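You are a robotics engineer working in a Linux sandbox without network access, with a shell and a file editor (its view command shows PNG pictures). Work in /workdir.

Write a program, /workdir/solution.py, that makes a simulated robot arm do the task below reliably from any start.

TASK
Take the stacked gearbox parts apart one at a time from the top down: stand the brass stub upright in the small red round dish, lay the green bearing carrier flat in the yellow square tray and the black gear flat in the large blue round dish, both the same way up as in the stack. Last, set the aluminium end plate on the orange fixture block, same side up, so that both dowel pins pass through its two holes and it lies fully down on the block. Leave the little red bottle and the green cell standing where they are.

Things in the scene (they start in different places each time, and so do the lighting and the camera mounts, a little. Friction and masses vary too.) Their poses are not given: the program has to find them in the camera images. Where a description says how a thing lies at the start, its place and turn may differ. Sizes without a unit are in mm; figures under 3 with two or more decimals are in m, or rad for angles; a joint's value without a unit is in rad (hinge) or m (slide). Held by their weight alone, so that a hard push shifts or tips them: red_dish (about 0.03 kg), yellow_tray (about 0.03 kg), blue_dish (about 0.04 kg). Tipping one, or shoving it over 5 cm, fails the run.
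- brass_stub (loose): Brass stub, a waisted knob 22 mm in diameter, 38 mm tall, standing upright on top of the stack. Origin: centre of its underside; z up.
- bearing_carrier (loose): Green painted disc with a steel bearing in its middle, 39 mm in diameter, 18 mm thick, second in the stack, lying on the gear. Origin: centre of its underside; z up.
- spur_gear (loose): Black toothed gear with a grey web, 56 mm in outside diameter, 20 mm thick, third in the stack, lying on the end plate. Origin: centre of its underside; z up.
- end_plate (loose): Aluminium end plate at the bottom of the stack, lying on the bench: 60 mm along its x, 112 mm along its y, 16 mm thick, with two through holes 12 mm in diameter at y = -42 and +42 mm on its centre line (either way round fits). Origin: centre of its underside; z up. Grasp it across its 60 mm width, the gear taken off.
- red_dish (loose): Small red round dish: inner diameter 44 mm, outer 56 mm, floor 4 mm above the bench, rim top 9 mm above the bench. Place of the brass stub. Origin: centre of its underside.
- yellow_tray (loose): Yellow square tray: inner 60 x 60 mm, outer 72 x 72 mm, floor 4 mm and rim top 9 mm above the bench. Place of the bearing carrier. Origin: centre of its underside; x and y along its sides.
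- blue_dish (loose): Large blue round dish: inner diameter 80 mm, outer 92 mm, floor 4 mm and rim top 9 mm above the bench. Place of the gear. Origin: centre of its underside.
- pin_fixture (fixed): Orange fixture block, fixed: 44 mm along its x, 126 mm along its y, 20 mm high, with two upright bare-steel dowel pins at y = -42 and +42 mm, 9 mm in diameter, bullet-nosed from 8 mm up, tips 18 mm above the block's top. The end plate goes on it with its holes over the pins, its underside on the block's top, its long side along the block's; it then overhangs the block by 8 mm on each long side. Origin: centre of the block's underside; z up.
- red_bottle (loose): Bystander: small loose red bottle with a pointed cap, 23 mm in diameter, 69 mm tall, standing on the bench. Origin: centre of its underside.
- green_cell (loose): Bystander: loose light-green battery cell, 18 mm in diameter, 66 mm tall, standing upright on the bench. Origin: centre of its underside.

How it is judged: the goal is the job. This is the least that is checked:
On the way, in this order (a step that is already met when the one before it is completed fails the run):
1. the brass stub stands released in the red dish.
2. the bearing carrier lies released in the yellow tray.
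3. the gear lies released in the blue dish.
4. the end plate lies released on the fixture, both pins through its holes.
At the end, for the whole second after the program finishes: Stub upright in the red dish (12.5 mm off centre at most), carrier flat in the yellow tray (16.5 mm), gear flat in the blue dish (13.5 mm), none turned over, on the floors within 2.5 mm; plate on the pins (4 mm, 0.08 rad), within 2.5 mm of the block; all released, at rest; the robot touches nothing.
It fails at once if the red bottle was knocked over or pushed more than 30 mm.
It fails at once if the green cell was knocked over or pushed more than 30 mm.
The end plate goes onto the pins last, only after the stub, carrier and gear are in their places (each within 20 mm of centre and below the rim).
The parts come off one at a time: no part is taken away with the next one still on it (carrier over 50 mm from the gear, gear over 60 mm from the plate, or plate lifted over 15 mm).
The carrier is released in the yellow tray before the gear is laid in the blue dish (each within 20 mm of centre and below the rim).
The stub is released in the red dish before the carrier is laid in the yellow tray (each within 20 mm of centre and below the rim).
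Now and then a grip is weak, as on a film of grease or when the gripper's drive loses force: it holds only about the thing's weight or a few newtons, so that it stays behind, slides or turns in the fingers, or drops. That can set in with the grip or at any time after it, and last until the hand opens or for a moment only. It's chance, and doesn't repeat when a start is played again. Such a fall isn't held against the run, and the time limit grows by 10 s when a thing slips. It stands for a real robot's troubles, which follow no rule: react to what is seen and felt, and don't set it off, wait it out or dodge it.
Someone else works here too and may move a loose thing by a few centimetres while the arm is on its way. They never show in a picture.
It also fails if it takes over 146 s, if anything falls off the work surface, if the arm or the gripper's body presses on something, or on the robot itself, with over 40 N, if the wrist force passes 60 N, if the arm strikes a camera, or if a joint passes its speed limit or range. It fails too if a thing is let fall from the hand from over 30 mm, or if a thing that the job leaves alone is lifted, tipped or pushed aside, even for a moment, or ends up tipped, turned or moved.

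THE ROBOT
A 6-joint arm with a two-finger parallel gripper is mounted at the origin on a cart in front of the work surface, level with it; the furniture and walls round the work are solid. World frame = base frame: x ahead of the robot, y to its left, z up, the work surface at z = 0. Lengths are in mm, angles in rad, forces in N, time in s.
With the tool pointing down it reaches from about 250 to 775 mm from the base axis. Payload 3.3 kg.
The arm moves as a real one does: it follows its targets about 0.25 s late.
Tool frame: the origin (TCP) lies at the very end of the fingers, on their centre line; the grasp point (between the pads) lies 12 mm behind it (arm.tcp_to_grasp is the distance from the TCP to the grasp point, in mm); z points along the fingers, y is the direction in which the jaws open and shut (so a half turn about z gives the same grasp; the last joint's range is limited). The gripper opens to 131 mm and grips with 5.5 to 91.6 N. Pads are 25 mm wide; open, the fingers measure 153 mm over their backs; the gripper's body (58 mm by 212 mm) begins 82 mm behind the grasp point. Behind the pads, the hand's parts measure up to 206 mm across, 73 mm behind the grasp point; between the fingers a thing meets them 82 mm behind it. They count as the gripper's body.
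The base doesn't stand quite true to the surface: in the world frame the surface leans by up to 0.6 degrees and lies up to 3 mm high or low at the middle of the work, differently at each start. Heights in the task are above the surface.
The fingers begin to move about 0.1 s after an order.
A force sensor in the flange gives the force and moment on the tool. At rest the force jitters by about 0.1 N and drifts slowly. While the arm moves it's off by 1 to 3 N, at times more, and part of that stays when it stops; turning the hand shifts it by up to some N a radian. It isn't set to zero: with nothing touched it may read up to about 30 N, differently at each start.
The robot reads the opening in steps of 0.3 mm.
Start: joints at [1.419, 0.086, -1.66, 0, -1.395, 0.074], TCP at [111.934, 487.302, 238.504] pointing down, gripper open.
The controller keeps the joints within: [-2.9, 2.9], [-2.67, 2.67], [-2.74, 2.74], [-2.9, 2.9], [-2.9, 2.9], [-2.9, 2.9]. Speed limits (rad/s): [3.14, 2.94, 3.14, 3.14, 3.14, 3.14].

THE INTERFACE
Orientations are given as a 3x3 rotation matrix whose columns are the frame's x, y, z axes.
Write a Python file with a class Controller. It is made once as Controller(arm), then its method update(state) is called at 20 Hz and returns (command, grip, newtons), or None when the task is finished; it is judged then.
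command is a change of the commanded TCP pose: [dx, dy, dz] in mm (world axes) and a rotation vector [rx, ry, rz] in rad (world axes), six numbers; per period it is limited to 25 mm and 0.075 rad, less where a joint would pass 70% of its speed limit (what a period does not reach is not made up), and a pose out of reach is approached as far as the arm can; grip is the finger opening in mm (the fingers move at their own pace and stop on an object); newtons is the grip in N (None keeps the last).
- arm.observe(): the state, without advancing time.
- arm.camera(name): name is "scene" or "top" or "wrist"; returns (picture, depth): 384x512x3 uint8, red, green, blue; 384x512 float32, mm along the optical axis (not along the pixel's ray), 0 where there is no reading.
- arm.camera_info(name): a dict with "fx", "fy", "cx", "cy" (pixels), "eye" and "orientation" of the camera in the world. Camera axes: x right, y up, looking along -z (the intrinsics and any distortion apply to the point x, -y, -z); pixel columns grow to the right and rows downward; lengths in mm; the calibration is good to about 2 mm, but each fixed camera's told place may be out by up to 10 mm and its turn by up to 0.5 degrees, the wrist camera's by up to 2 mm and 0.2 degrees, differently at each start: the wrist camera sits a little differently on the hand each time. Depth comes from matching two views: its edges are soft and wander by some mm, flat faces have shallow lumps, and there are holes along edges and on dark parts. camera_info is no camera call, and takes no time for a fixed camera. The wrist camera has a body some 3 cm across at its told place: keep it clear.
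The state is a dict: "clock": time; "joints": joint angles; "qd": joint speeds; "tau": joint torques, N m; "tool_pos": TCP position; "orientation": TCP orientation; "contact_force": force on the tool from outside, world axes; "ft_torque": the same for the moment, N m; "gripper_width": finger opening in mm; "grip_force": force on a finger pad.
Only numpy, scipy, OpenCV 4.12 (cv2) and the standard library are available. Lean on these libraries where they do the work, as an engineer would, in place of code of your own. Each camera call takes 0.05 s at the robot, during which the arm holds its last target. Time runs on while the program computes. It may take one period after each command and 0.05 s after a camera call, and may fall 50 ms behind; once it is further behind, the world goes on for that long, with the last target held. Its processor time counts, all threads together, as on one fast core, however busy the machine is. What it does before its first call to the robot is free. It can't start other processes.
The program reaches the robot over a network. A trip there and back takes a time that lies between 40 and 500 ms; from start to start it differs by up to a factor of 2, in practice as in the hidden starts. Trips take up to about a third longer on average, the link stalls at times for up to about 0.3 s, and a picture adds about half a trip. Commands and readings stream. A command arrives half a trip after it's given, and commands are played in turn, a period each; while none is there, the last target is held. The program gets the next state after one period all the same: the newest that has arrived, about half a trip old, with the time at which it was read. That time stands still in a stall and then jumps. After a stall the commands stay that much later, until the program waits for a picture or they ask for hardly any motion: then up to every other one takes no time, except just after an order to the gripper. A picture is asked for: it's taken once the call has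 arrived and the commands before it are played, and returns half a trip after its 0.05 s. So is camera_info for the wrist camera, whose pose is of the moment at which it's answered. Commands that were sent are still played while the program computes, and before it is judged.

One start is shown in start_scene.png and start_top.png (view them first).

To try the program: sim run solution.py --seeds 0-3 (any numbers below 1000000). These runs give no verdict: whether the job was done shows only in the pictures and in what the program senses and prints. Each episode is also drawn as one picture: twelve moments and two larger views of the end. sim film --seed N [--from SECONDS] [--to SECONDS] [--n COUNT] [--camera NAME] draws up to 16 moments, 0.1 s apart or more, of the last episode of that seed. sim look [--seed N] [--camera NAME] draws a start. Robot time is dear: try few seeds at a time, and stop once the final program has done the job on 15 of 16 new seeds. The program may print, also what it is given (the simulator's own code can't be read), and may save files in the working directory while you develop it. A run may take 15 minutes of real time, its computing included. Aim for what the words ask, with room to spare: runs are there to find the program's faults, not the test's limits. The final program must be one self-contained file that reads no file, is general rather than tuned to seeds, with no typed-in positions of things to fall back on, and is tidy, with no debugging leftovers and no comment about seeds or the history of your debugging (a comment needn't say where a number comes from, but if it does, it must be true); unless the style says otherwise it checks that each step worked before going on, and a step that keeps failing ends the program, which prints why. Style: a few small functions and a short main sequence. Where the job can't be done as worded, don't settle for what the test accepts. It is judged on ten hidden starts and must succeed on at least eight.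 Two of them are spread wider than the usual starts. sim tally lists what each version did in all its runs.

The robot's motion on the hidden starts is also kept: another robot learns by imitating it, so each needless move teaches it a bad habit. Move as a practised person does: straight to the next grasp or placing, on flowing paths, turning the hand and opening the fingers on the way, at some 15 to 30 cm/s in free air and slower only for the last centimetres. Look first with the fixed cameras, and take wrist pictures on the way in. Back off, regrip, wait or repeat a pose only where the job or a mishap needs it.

View /workdir/start_scene.png

View /workdir/start_top.png

```bash
cd /workdir; ls -la; sim --help; sim run --help; sim look --help; sim film --help; nproc; python3 -V
```

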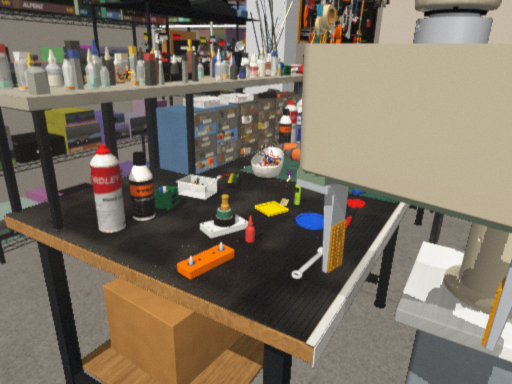

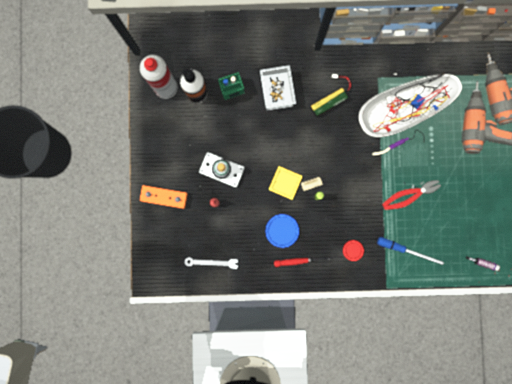

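```text
total 624
drwxr-xr-x  3 agent agent   4096 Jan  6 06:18 .
drwxr-xr-x 23 root  root    4096 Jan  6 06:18 ..
drwxr-xr-x  2 agent agent   4096 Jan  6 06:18 pics
-rw-r--r--  1 agent agent 331296 Jan  1  1970 start_scene.png
-rw-r--r--  1 agent agent 292766 Jan  1  1970 start_top.png
usage: sim [-h] {run,look,film,tally} ...

positional arguments:
  {run,look,film,tally}

options:
  -h, --help            show this help message and exit
usage: sim run [-h] [--seeds SEEDS] [--film] program

positional arguments:
  program

options:
  -h, --help     show this help message and exit
  --seeds SEEDS
  --film
usage: sim look [-h] [--seed SEED] [--camera CAMERA]

options:
  -h, --help       show this help message and exit
  --seed SEED
  --camera CAMERA
usage: sim film [-h] [--seed SEED] [--from START] [--to STOP] [--n N]
                [--camera CAMERA]

options:
  -h, --help       show this help message and exit
  --seed SEED
  --from START
  --to STOP
  --n N
  --camera CAMERA
4
Python 3.13.15
```

```bash
cd /workdir; for s in 0 1 2 3 4 5 6 7; do sim look --seed $s --camera top; done; sim look --seed 1 --camera wrist; sim look --seed 1 --camera scene; ls pics; sim tally
```

```text
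picture: /workdir/pics/look_1.png
picture: /workdir/pics/look_2.png
picture: /workdir/pics/look_3.png
picture: /workdir/pics/look_4.png
picture: /workdir/pics/look_5.png
picture: /workdir/pics/look_6.png
picture: /workdir/pics/look_7.png
picture: /workdir/pics/look_8.png
picture: /workdir/pics/look_9.png
picture: /workdir/pics/look_10.png
look_1.png
look_10.png
look_2.png
look_3.png
look_4.png
look_5.png
look_6.png
look_7.png
look_8.png
look_9.png
no runs yet
```

```bash
cd /workdir; python3 -c "
import cv2,numpy as np
I=[cv2.imread(f'pics/look_{i}.png') for i in range(1,11)]
print([i.shape for i in I])
I=[cv2.resize(i,(512,384)) for i in I]
cv2.imwrite('m.png',np.vstack([np.hstack(I[0:3]),np.hstack(I[3:6]),np.hstack([I[6],I[8],I[9]])]))"
```

View /workdir/m.png

```text
[(384, 512, 3), (384, 512, 3), (384, 512, 3), (384, 512, 3), (384, 512, 3), (384, 512, 3), (384, 512, 3), (384, 512, 3), (384, 512, 3), (384, 512, 3)]
```

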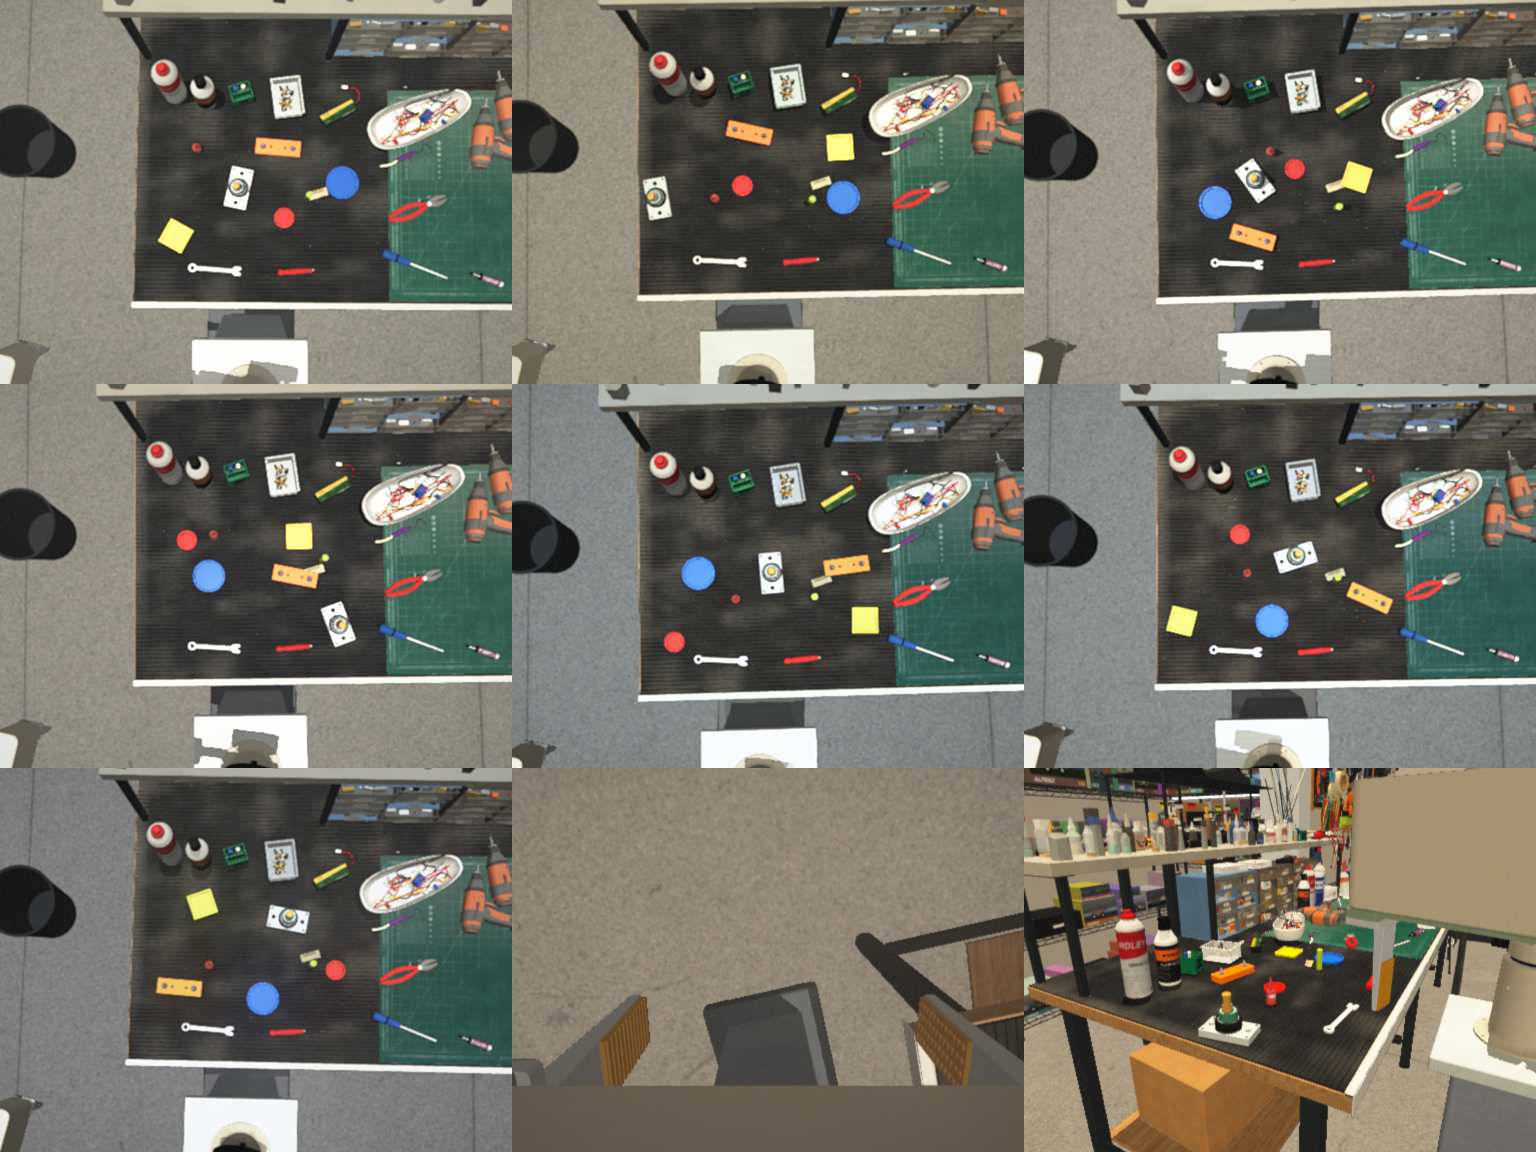

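```bash
cd /workdir; mkdir -p d; cat > probe0.py <<'E'
import numpy as np, pickle, time, os
class Controller:
    def __init__(s, arm):
        s.arm=arm
        print([a for a in dir(arm) if not a.startswith('_')], arm.tcp_to_grasp)
        o={}
        st=arm.observe(); print(st)
        for n in ('top','scene','wrist'):
            o[n]=(arm.camera(n),arm.camera_info(n)); print(n,o[n][1],arm.observe()['clock'])
        o['st']=st
        pickle.dump(o,open('d/s_%d.pkl'%(time.time_ns()),'wb'))
    def update(s,st):
        return None
E
sim run probe0.py --seeds 0-3; ls d
```

```text
seed 0: ran (1.79 s)
  peaks (forces smoothed over 0.04 s; joint_speed as a share of its limit): {'wrist_N': 0.02, 'joint_speed': 0.0}
  printed:
    ['MotionError', 'camera', 'camera_info', 'observe', 'tcp_to_grasp'] 11.5
    {'clock': 0.0, 'joints': array([ 1.41899747e+00,  8.64962055e-02, -1.66078680e+00,  1.12118010e-04,
           -1.39519788e+00,  7.39938896e-02]), 'qd': array([ 0.00049979, -0.00026505, -0.00077634, -0.00045087, -0.00136679,
            0.00037091]), 'tau': array([ 7.48048380e-03, -2.86252964e+01,  1.90693859e+01, -9.71397211e-01,
           -1.70362872e-02,  6.22898399e-03]), 'tool_pos': array([111.8630433, 487.0838834, 238.0749319]), 'orientation': array([[ 2.23898084e-01,  9.74612533e-01, -2.43440040e-04],
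           [ 9.74612153e-01, -2.23898212e-01, -8.61326126e-04],
           [-8.93965027e-04, -4.44103519e-05, -9.99999599e-01]]), 'contact_force': array([  6.23017784,  11.79390778, -19.74328103]), 'ft_torque': array([ 0.30883004, -0.38100432, -0.12952612]), 'grip_force': 0.0, 'gripper_width': 131.10399999999998}
    top {'fx': 485.0567100146579, 'fy': 485.0567100146579, 'cx': 255.0535931433815, 'cy': 197.1273614211568, 'eye': array([ 460.18860049,  -17.88511838, 1379.47816115]), 'orientation': array([[-1.60589281e-04,  9.97716314e-01, -6.75435560e-02],
           [-9.99990743e-01, -4.50640230e-04, -4.27906571e-03],
           [-4.29973150e-03,  6.75422436e-02,  9.97707150e-01]])} 0.1167
    scene {'fx': 374.205027136731, 'fy': 374.205027136731, 'cx': 258.44807828184923, 'cy': 195.09089796558183, 'eye': array([ 88.00587831, 785.86566246, 407.96092519]), 'orientation': array([[-0.89484495,  0.13390863, -0.42581802],
           [-0.44564426, -0.32264359,  0.83504629],
           [-0.02556755,  0.93700032,  0.3483916 ]])} 0.2583
    wrist {'fx': 401.8026758745835, 'fy': 401.8026758745835, 'cx': 259.64919412443464, 'cy': 190.23451298486452, 'eye': array([124.29901698, 565.86010657, 421.60812963]), 'orientation': array([[ 0.97490793,  0.21471271,  0.05876212],
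           [-0.22260613,  0.94153045,  0.25291685],
           [-0.00102186, -0.25965145,  0.96570186]])} 0.4667
seed 1: ran (1.83 s)
  peaks (forces smoothed over 0.04 s; joint_speed as a share of its limit): {'wrist_N': 0.04, 'joint_speed': 0.0}
  printed:
    ['MotionError', 'camera', 'camera_info', 'observe', 'tcp_to_grasp'] 11.5
    {'clock': 0.0, 'joints': array([ 1.41900465e+00,  8.64959857e-02, -1.66079156e+00,  1.12179713e-04,
           -1.39520057e+00,  7.40015030e-02]), 'qd': array([-2.84358892e-04,  3.74766615e-05,  2.21758831e-04, -5.00876822e-04,
           -1.09270842e-03,  6.16029481e-04]), 'tau': array([-1.76620950e-01, -2.22236104e+01,  1.91257186e+01, -9.94815623e-01,
            2.58894751e-02,  1.45548733e-02]), 'tool_pos': array([111.85907563, 487.08174278, 238.0728268 ]), 'orientation': array([[ 2.23898518e-01,  9.74612433e-01, -2.44587110e-04],
           [ 9.74612047e-01, -2.23898648e-01, -8.68464898e-04],
           [-9.01179410e-04, -4.39295401e-05, -9.99999593e-01]]), 'contact_force': array([  1.70644218, -11.37216622,  -5.09454419]), 'ft_torque': array([-0.12621545,  0.03722556, -0.1164302 ]), 'grip_force': 0.0, 'gripper_width': 131.10399999999998}
    top {'fx': 485.0567100146579, 'fy': 485.0567100146579, 'cx': 255.0535931433815, 'cy': 197.1273614211568, 'eye': array([ 466.11612509,  -18.63805021, 1369.55100563]), 'orientation': array([[-0.01912806,  0.99919611, -0.03523134],
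           [-0.99980981, -0.01898202,  0.00447502],
           [ 0.00380266,  0.03531024,  0.99936916]])} 0.125
    scene {'fx': 374.205027136731, 'fy': 374.205027136731, 'cx': 258.44807828184923, 'cy': 195.09089796558183, 'eye': array([109.15623694, 807.89604821, 402.47312016]), 'orientation': array([[-0.87554223,  0.17190981, -0.45152279],
           [-0.483138  , -0.30791987,  0.81961151],
           [ 0.00186642,  0.9357523 ,  0.35265301]])} 0.275
    wrist {'fx': 401.8026758745835, 'fy': 401.8026758745835, 'cx': 259.64919412443464, 'cy': 190.23451298486452, 'eye': array([124.29589598, 565.85960363, 421.60752549]), 'orientation': array([[ 0.97490871,  0.21470855,  0.05876429],
           [-0.22260268,  0.94153107,  0.25291754],
           [-0.00102485, -0.25965261,  0.96570155]])} 0.5
seed 2: ran (1.8 s)
  peaks (forces smoothed over 0.04 s; joint_speed as a share of its limit): {'wrist_N': 0.03, 'joint_speed': 0.0}
  printed:
    ['MotionError', 'camera', 'camera_info', 'observe', 'tcp_to_grasp'] 11.5
    {'clock': 0.0, 'joints': array([ 1.41900367e+00,  8.65008594e-02, -1.66078665e+00,  1.10991013e-04,
           -1.39519990e+00,  7.40039266e-02]), 'qd': array([-0.00036636, -0.0004015 ,  0.00014679,  0.00027956,  0.00174793,
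           -0.00079475]), 'tau': array([ 5.19528950e-02, -2.25038834e+01,  2.29939415e+01, -9.65554687e-01,
           -2.36315983e-02, -1.13072450e-02]), 'tool_pos': array([111.86028128, 487.08370773, 238.07273835]), 'orientation': array([[ 2.23901631e-01,  9.74611718e-01, -2.43324671e-04],
           [ 9.74611332e-01, -2.23901759e-01, -8.67946652e-04],
           [-9.00391799e-04, -4.28123113e-05, -9.99999594e-01]]), 'contact_force': array([ -0.46742797,  -4.22769726, -16.97739796]), 'ft_torque': array([ 0.11785617,  0.24360706, -0.06305839]), 'grip_force': 0.0, 'gripper_width': 131.10399999999998}
    top {'fx': 485.0567100146579, 'fy': 485.0567100146579, 'cx': 255.0535931433815, 'cy': 197.1273614211568, 'eye': array([ 442.09082527,  -38.55267258, 1401.59151908]), 'orientation': array([[-0.03001889,  0.99717126, -0.06890825],
           [-0.99946647, -0.03083264, -0.01077594],
           [-0.01287008,  0.068548  ,  0.9975648 ]])} 0.1167
    scene {'fx': 374.205027136731, 'fy': 374.205027136731, 'cx': 258.44807828184923, 'cy': 195.09089796558183, 'eye': array([ 81.27149778, 788.22096577, 409.57306652]), 'orientation': array([[-0.88150654,  0.1670792 , -0.44162287],
           [-0.47215983, -0.3185781 ,  0.82193253],
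           [-0.00336355,  0.93305548,  0.35971677]])} 0.2583
    wrist {'fx': 401.8026758745835, 'fy': 401.8026758745835, 'cx': 259.64919412443464, 'cy': 190.23451298486452, 'eye': array([124.29754266, 565.86353937, 421.6038502 ]), 'orientation': array([[ 0.97490777,  0.21471355,  0.05876157],
           [-0.2226068 ,  0.94153057,  0.2529158 ],
           [-0.00102136, -0.25965031,  0.96570217]])} 0.4667
seed 3: ran (1.86 s)
  peaks (forces smoothed over 0.04 s; joint_speed as a share of its limit): {'wrist_N': 0.03, 'joint_speed': 0.0}
  printed:
    ['MotionError', 'camera', 'camera_info', 'observe', 'tcp_to_grasp'] 11.5
    {'clock': 0.0, 'joints': array([ 1.41899663e+00,  8.64987933e-02, -1.66079214e+00,  1.07364467e-04,
           -1.39519405e+00,  7.40000756e-02]), 'qd': array([-0.00061711,  0.00060656,  0.000286  ,  0.00030483,  0.00010134,
           -0.00079555]), 'tau': array([ 2.22360039e-01, -2.24442706e+01,  1.90721308e+01, -9.18318192e-01,
           -4.28984427e-03, -2.30287558e-03]), 'tool_pos': array([111.86490599, 487.08252313, 238.07139404]), 'orientation': array([[ 2.23904119e-01,  9.74611147e-01, -2.39433401e-04],
           [ 9.74610763e-01, -2.23904243e-01, -8.66082248e-04],
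           [-8.97703568e-04, -3.94349873e-05, -9.99999596e-01]]), 'contact_force': array([5.60591542, 0.07363532, 0.711375  ]), 'ft_torque': array([ 0.00166777, -0.07340515, -0.03822209]), 'grip_force': 0.0, 'gripper_width': 131.10399999999998}
    top {'fx': 485.0567100146579, 'fy': 485.0567100146579, 'cx': 255.0535931433815, 'cy': 197.1273614211568, 'eye': array([ 445.49540686,  -33.01826201, 1393.25482496]), 'orientation': array([[-0.01233337,  0.99805379, -0.06112713],
           [-0.99991631, -0.01254909, -0.00314633],
           [-0.0039073 ,  0.06108321,  0.99812503]])} 0.125
    scene {'fx': 374.205027136731, 'fy': 374.205027136731, 'cx': 258.44807828184923, 'cy': 195.09089796558183, 'eye': array([ 88.8045628 , 802.45455483, 405.45103358]), 'orientation': array([[-0.87645114,  0.17246525, -0.44954326],
           [-0.48136095, -0.29216821,  0.82639541],
           [ 0.01118224,  0.94068777,  0.3390892 ]])} 0.2917
    wrist {'fx': 401.8026758745835, 'fy': 401.8026758745835, 'cx': 259.64919412443464, 'cy': 190.23451298486452, 'eye': array([124.30176443, 565.86033008, 421.60716725]), 'orientation': array([[ 0.97490697,  0.21471784,  0.05875929],
           [-0.22261035,  0.9415291 ,  0.25291814],
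           [-0.00101755, -0.25965209,  0.96570169]])} 0.525
4 run
s_1799216404104734631.pkl
s_1799216404471266963.pkl
s_1799216404519627194.pkl
s_1799216404817882511.pkl
```

```bash
cd /workdir; cat > v0.py <<'E'
import pickle,glob,numpy as np,cv2
np.set_printoptions(precision=3,suppress=True)
def cloud(d,c):
    v,u=np.mgrid[:384,:512]
    r=np.stack([(u-c['cx'])/c['fx'],-(v-c['cy'])/c['fy'],-np.ones_like(d)],-1)@c['orientation'].T
    return c['eye']+r*d[...,None]
if __name__=='__main__':
  rows=[]
  for f in sorted(glob.glob('d/s_*'))[:2]:
    o=pickle.load(open(f,'rb'))
    (im,d),c=o['top'];P=cloud(d,c)
    z=cv2.applyColorMap(np.clip((P[...,2]+20)*2,0,255).astype('u1'),cv2.COLORMAP_TURBO);z[d==0]=0
    s=np.s_[40:310,120:420]
    rows.append(cv2.resize(np.hstack([im[s][...,::-1],z[s]]),None,fx=2.6,fy=2.6,interpolation=cv2.INTER_NEAREST))
    R=o['st']['orientation'];w=o['wrist'][1]
    print(R.T@(w['eye']-o['st']['tool_pos']),R.T@w['orientation'])
    for uv in [(165,85),(200,92),(240,92),(285,95),(400,125),(140,250),(380,250),(250,300),(250,120)]: print(uv,P[uv[1],uv[0]])
  cv2.imwrite('m.png',np.vstack(rows))
E
python3 v0.py
```

View /workdir/m.png

```text
[  79.399   -5.525 -183.602] [[ 0.001  0.966  0.259]
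 [ 1.    -0.002  0.001]
 [ 0.001  0.259 -0.966]]
(165, 85) [831.66  203.122 150.679]
(200, 92) [813.408 112.753 138.379]
(240, 92) [841.177  10.449  30.676]
(285, 95) [ 833.519 -119.692   11.24 ]
(400, 125) [ 732.694 -446.752   18.168]
(140, 250) [396.598 311.292   6.171]
(380, 250) [ 376.158 -376.157    2.495]
(250, 300) [ 442.091  -38.553 1401.592]
(250, 120) [764.235 -15.519   6.352]
[  79.397   -5.525 -183.606] [[ 0.001  0.966  0.259]
 [ 1.    -0.002  0.001]
 [ 0.001  0.259 -0.966]]
(165, 85) [814.34  209.532  89.126]
(200, 92) [800.017 119.267  65.1  ]
(240, 92) [810.051  11.942  17.929]
(285, 95) [ 802.762 -115.32     3.704]
(400, 125) [ 708.891 -435.858   15.942]
(140, 250) [372.588 298.88   11.372]
(380, 250) [ 360.043 -369.395   17.198]
(250, 300) [ 117.162    1.07  -621.357]
(250, 120) [732.743 -14.627   5.892]
```

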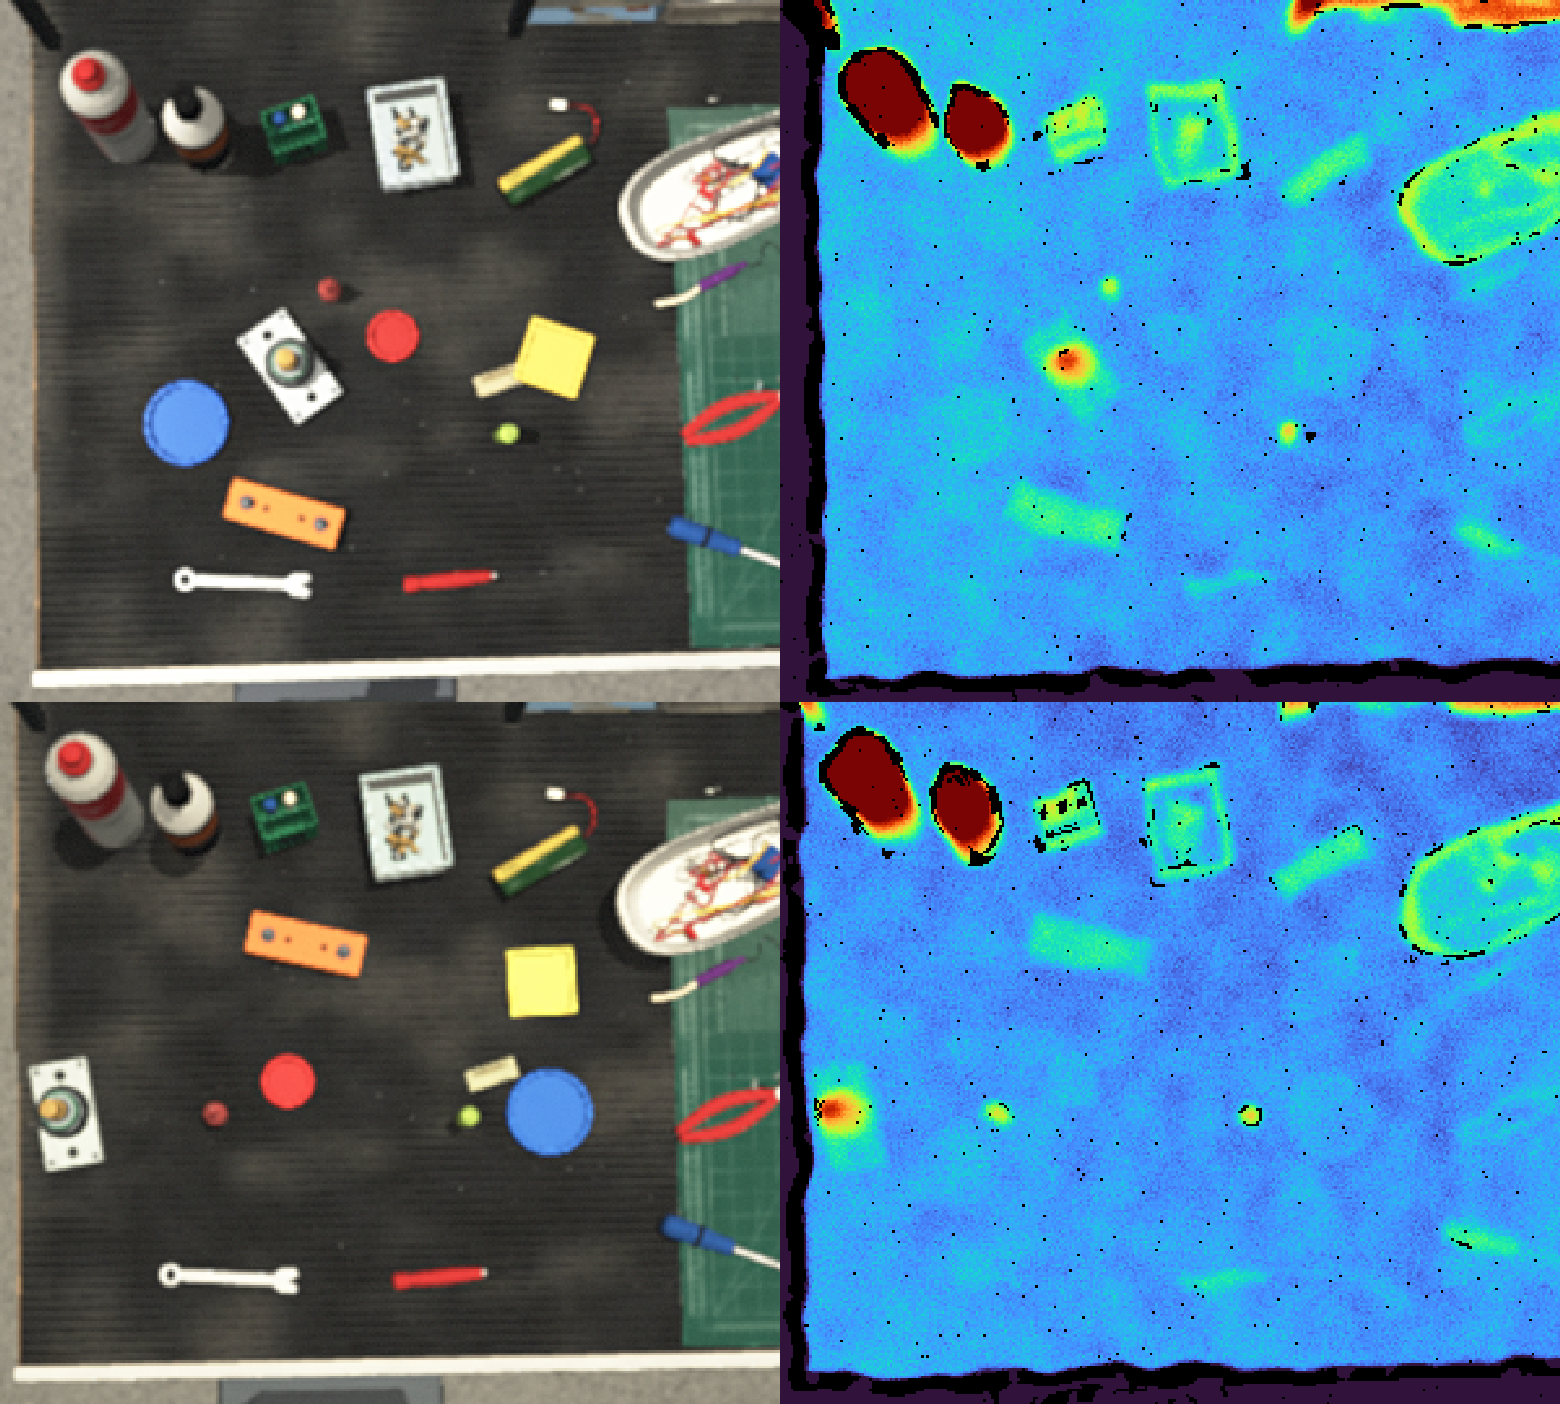

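```bash
cd /workdir; for s in 8 9 10 11 12 13 14 15 16 17 18 19 20 21 22 23; do sim look --seed $s --camera top >/dev/null; done; python3 -c "
import cv2,numpy as np
I=[cv2.imread(f'pics/look_{i}.png')[60:310,110:420] for i in range(11,27)]
cv2.imwrite('m.png',cv2.resize(np.vstack([np.hstack(I[k:k+4]) for k in range(0,16,4)]),None,fx=1.4,fy=1.4))
for i in list(range(1,9))+list(range(11,27)):
    im=cv2.imread(f'pics/look_{i}.png')[110:285,120:400];h=cv2.cvtColor(im,cv2.COLOR_BGR2HSV)
    m=((h[...,1]>70)&(h[...,2]>130)).astype('u1');m=cv2.erode(m,np.ones((3,3)))
    n,l,st,c=cv2.connectedComponentsWithStats(m)
    print(i,[(int(st[k,4]),*map(int,np.median(h[l==k],0))) for k in sorted(range(1,n),key=lambda k:np.median(h[l==k][:,0])) if st[k,4]>12 and c[k,0]<260 and c[k,1]<150])
"
```

View /workdir/m.png

```text
1 [(272, 1, 171, 250), (21, 2, 150, 181), (608, 18, 146, 255), (19, 23, 130, 247), (49, 25, 149, 242), (612, 29, 110, 255), (35, 34, 125, 234), (744, 109, 175, 229)]
2 [(270, 1, 177, 251), (25, 2, 154, 185), (580, 16, 158, 255), (36, 19, 143, 235), (18, 24, 87, 206), (615, 30, 117, 254), (18, 35, 134, 242), (753, 107, 161, 237)]
3 [(254, 1, 178, 245), (22, 2, 153, 188), (561, 18, 151, 255), (24, 22, 133, 245), (601, 29, 130, 254), (22, 35, 131, 243), (735, 108, 147, 244)]
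4 [(261, 1, 168, 249), (25, 2, 148, 179), (600, 20, 132, 255), (19, 24, 123, 253), (622, 29, 106, 255), (20, 34, 128, 247), (729, 107, 134, 246)]
5 [(274, 1, 164, 245), (28, 2, 152, 183), (549, 20, 150, 248), (22, 25, 124, 250), (66, 27, 143, 249), (612, 31, 123, 252), (20, 34, 125, 253), (765, 106, 155, 249)]
6 [(248, 1, 167, 248), (28, 2, 156, 183), (532, 22, 141, 250), (44, 27, 144, 251), (22, 27, 119, 251), (584, 31, 112, 253), (17, 34, 132, 245), (744, 105, 143, 252)]
7 [(255, 1, 167, 237), (21, 2, 147, 165), (538, 21, 148, 242), (19, 24, 123, 243), (24, 26, 147, 235), (554, 31, 122, 246), (18, 36, 130, 235), (742, 109, 156, 242), (47, 109, 174, 180)]
8 [(270, 1, 163, 250), (26, 2, 151, 170), (552, 22, 140, 252), (23, 24, 129, 252), (612, 30, 113, 253), (18, 34, 126, 250), (770, 107, 159, 249), (50, 109, 176, 186)]
11 [(30, 2, 157, 198), (563, 25, 132, 252), (46, 27, 141, 253), (21, 27, 121, 253), (585, 30, 104, 254), (19, 32, 123, 252), (757, 106, 143, 247)]
12 [(247, 1, 168, 247), (24, 22, 132, 248), (534, 23, 132, 250), (34, 26, 150, 245), (568, 30, 128, 250), (21, 34, 130, 245), (726, 108, 146, 242)]
13 [(251, 1, 172, 248), (27, 2, 148, 182), (564, 17, 145, 255), (20, 22, 126, 251), (17, 25, 150, 240), (613, 30, 111, 255), (21, 35, 131, 239), (723, 108, 156, 237), (44, 109, 168, 175)]
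14 [(265, 1, 180, 243), (13, 2, 149, 224), (609, 15, 160, 255), (26, 21, 133, 241), (81, 26, 147, 251), (632, 30, 117, 255), (23, 34, 129, 243), (761, 108, 172, 247)]
15 [(254, 1, 156, 250), (22, 2, 150, 174), (536, 21, 143, 252), (19, 24, 129, 250), (51, 26, 149, 246), (577, 30, 112, 253), (17, 35, 131, 247), (717, 106, 143, 250), (46, 109, 178, 183)]
16 [(282, 1, 151, 253), (26, 2, 145, 180), (614, 19, 140, 255), (22, 23, 123, 249), (608, 29, 107, 255), (18, 36, 129, 238), (766, 107, 144, 246)]
17 [(272, 1, 173, 254), (31, 2, 153, 209), (624, 22, 130, 255), (27, 24, 126, 253), (54, 26, 146, 250), (609, 29, 112, 255), (21, 34, 129, 244), (774, 106, 153, 249)]
18 [(22, 2, 148, 176), (258, 2, 159, 238), (541, 22, 132, 242), (28, 24, 126, 242), (21, 27, 146, 239), (585, 31, 106, 247), (20, 35, 126, 240), (763, 106, 142, 246)]
19 [(257, 1, 170, 247), (23, 2, 152, 172), (533, 20, 147, 250), (29, 22, 134, 248), (23, 26, 148, 246), (567, 31, 118, 253), (21, 34, 130, 246), (733, 108, 166, 247)]
20 [(271, 1, 169, 246), (24, 3, 154, 164), (562, 16, 155, 249), (22, 20, 136, 242), (608, 30, 129, 250), (18, 35, 135, 228), (745, 108, 154, 223)]
21 [(259, 1, 170, 250), (25, 2, 152, 188), (593, 19, 140, 255), (14, 20, 90, 224), (25, 22, 134, 248), (37, 26, 148, 244), (600, 30, 101, 255), (20, 34, 129, 247), (712, 107, 158, 244)]
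22 [(259, 1, 162, 252), (25, 2, 146, 189), (537, 20, 138, 255), (21, 23, 131, 250), (36, 26, 148, 244), (582, 29, 126, 253), (17, 34, 125, 252), (735, 109, 159, 233)]
23 [(260, 1, 177, 247), (26, 2, 144, 245), (569, 18, 150, 255), (14, 20, 88, 219), (28, 22, 131, 241), (23, 25, 147, 238), (612, 29, 127, 254), (20, 34, 121, 251), (743, 108, 171, 238), (43, 109, 160, 175)]
24 [(17, 1, 142, 165), (258, 1, 166, 251), (539, 19, 148, 252), (19, 23, 125, 250), (77, 26, 146, 250), (584, 30, 122, 252), (19, 35, 129, 245), (719, 108, 158, 236), (50, 109, 177, 188)]
25 [(30, 2, 152, 203), (265, 2, 154, 252), (22, 26, 116, 254), (546, 27, 122, 254), (92, 28, 138, 255), (570, 30, 107, 254), (20, 33, 125, 251), (730, 104, 143, 254)]
26 [(261, 1, 181, 248), (27, 2, 151, 201), (577, 16, 153, 255), (17, 21, 92, 230), (31, 23, 132, 250), (36, 26, 145, 251), (595, 29, 120, 255), (25, 33, 124, 252), (741, 107, 163, 246), (55, 108, 170, 194)]
```

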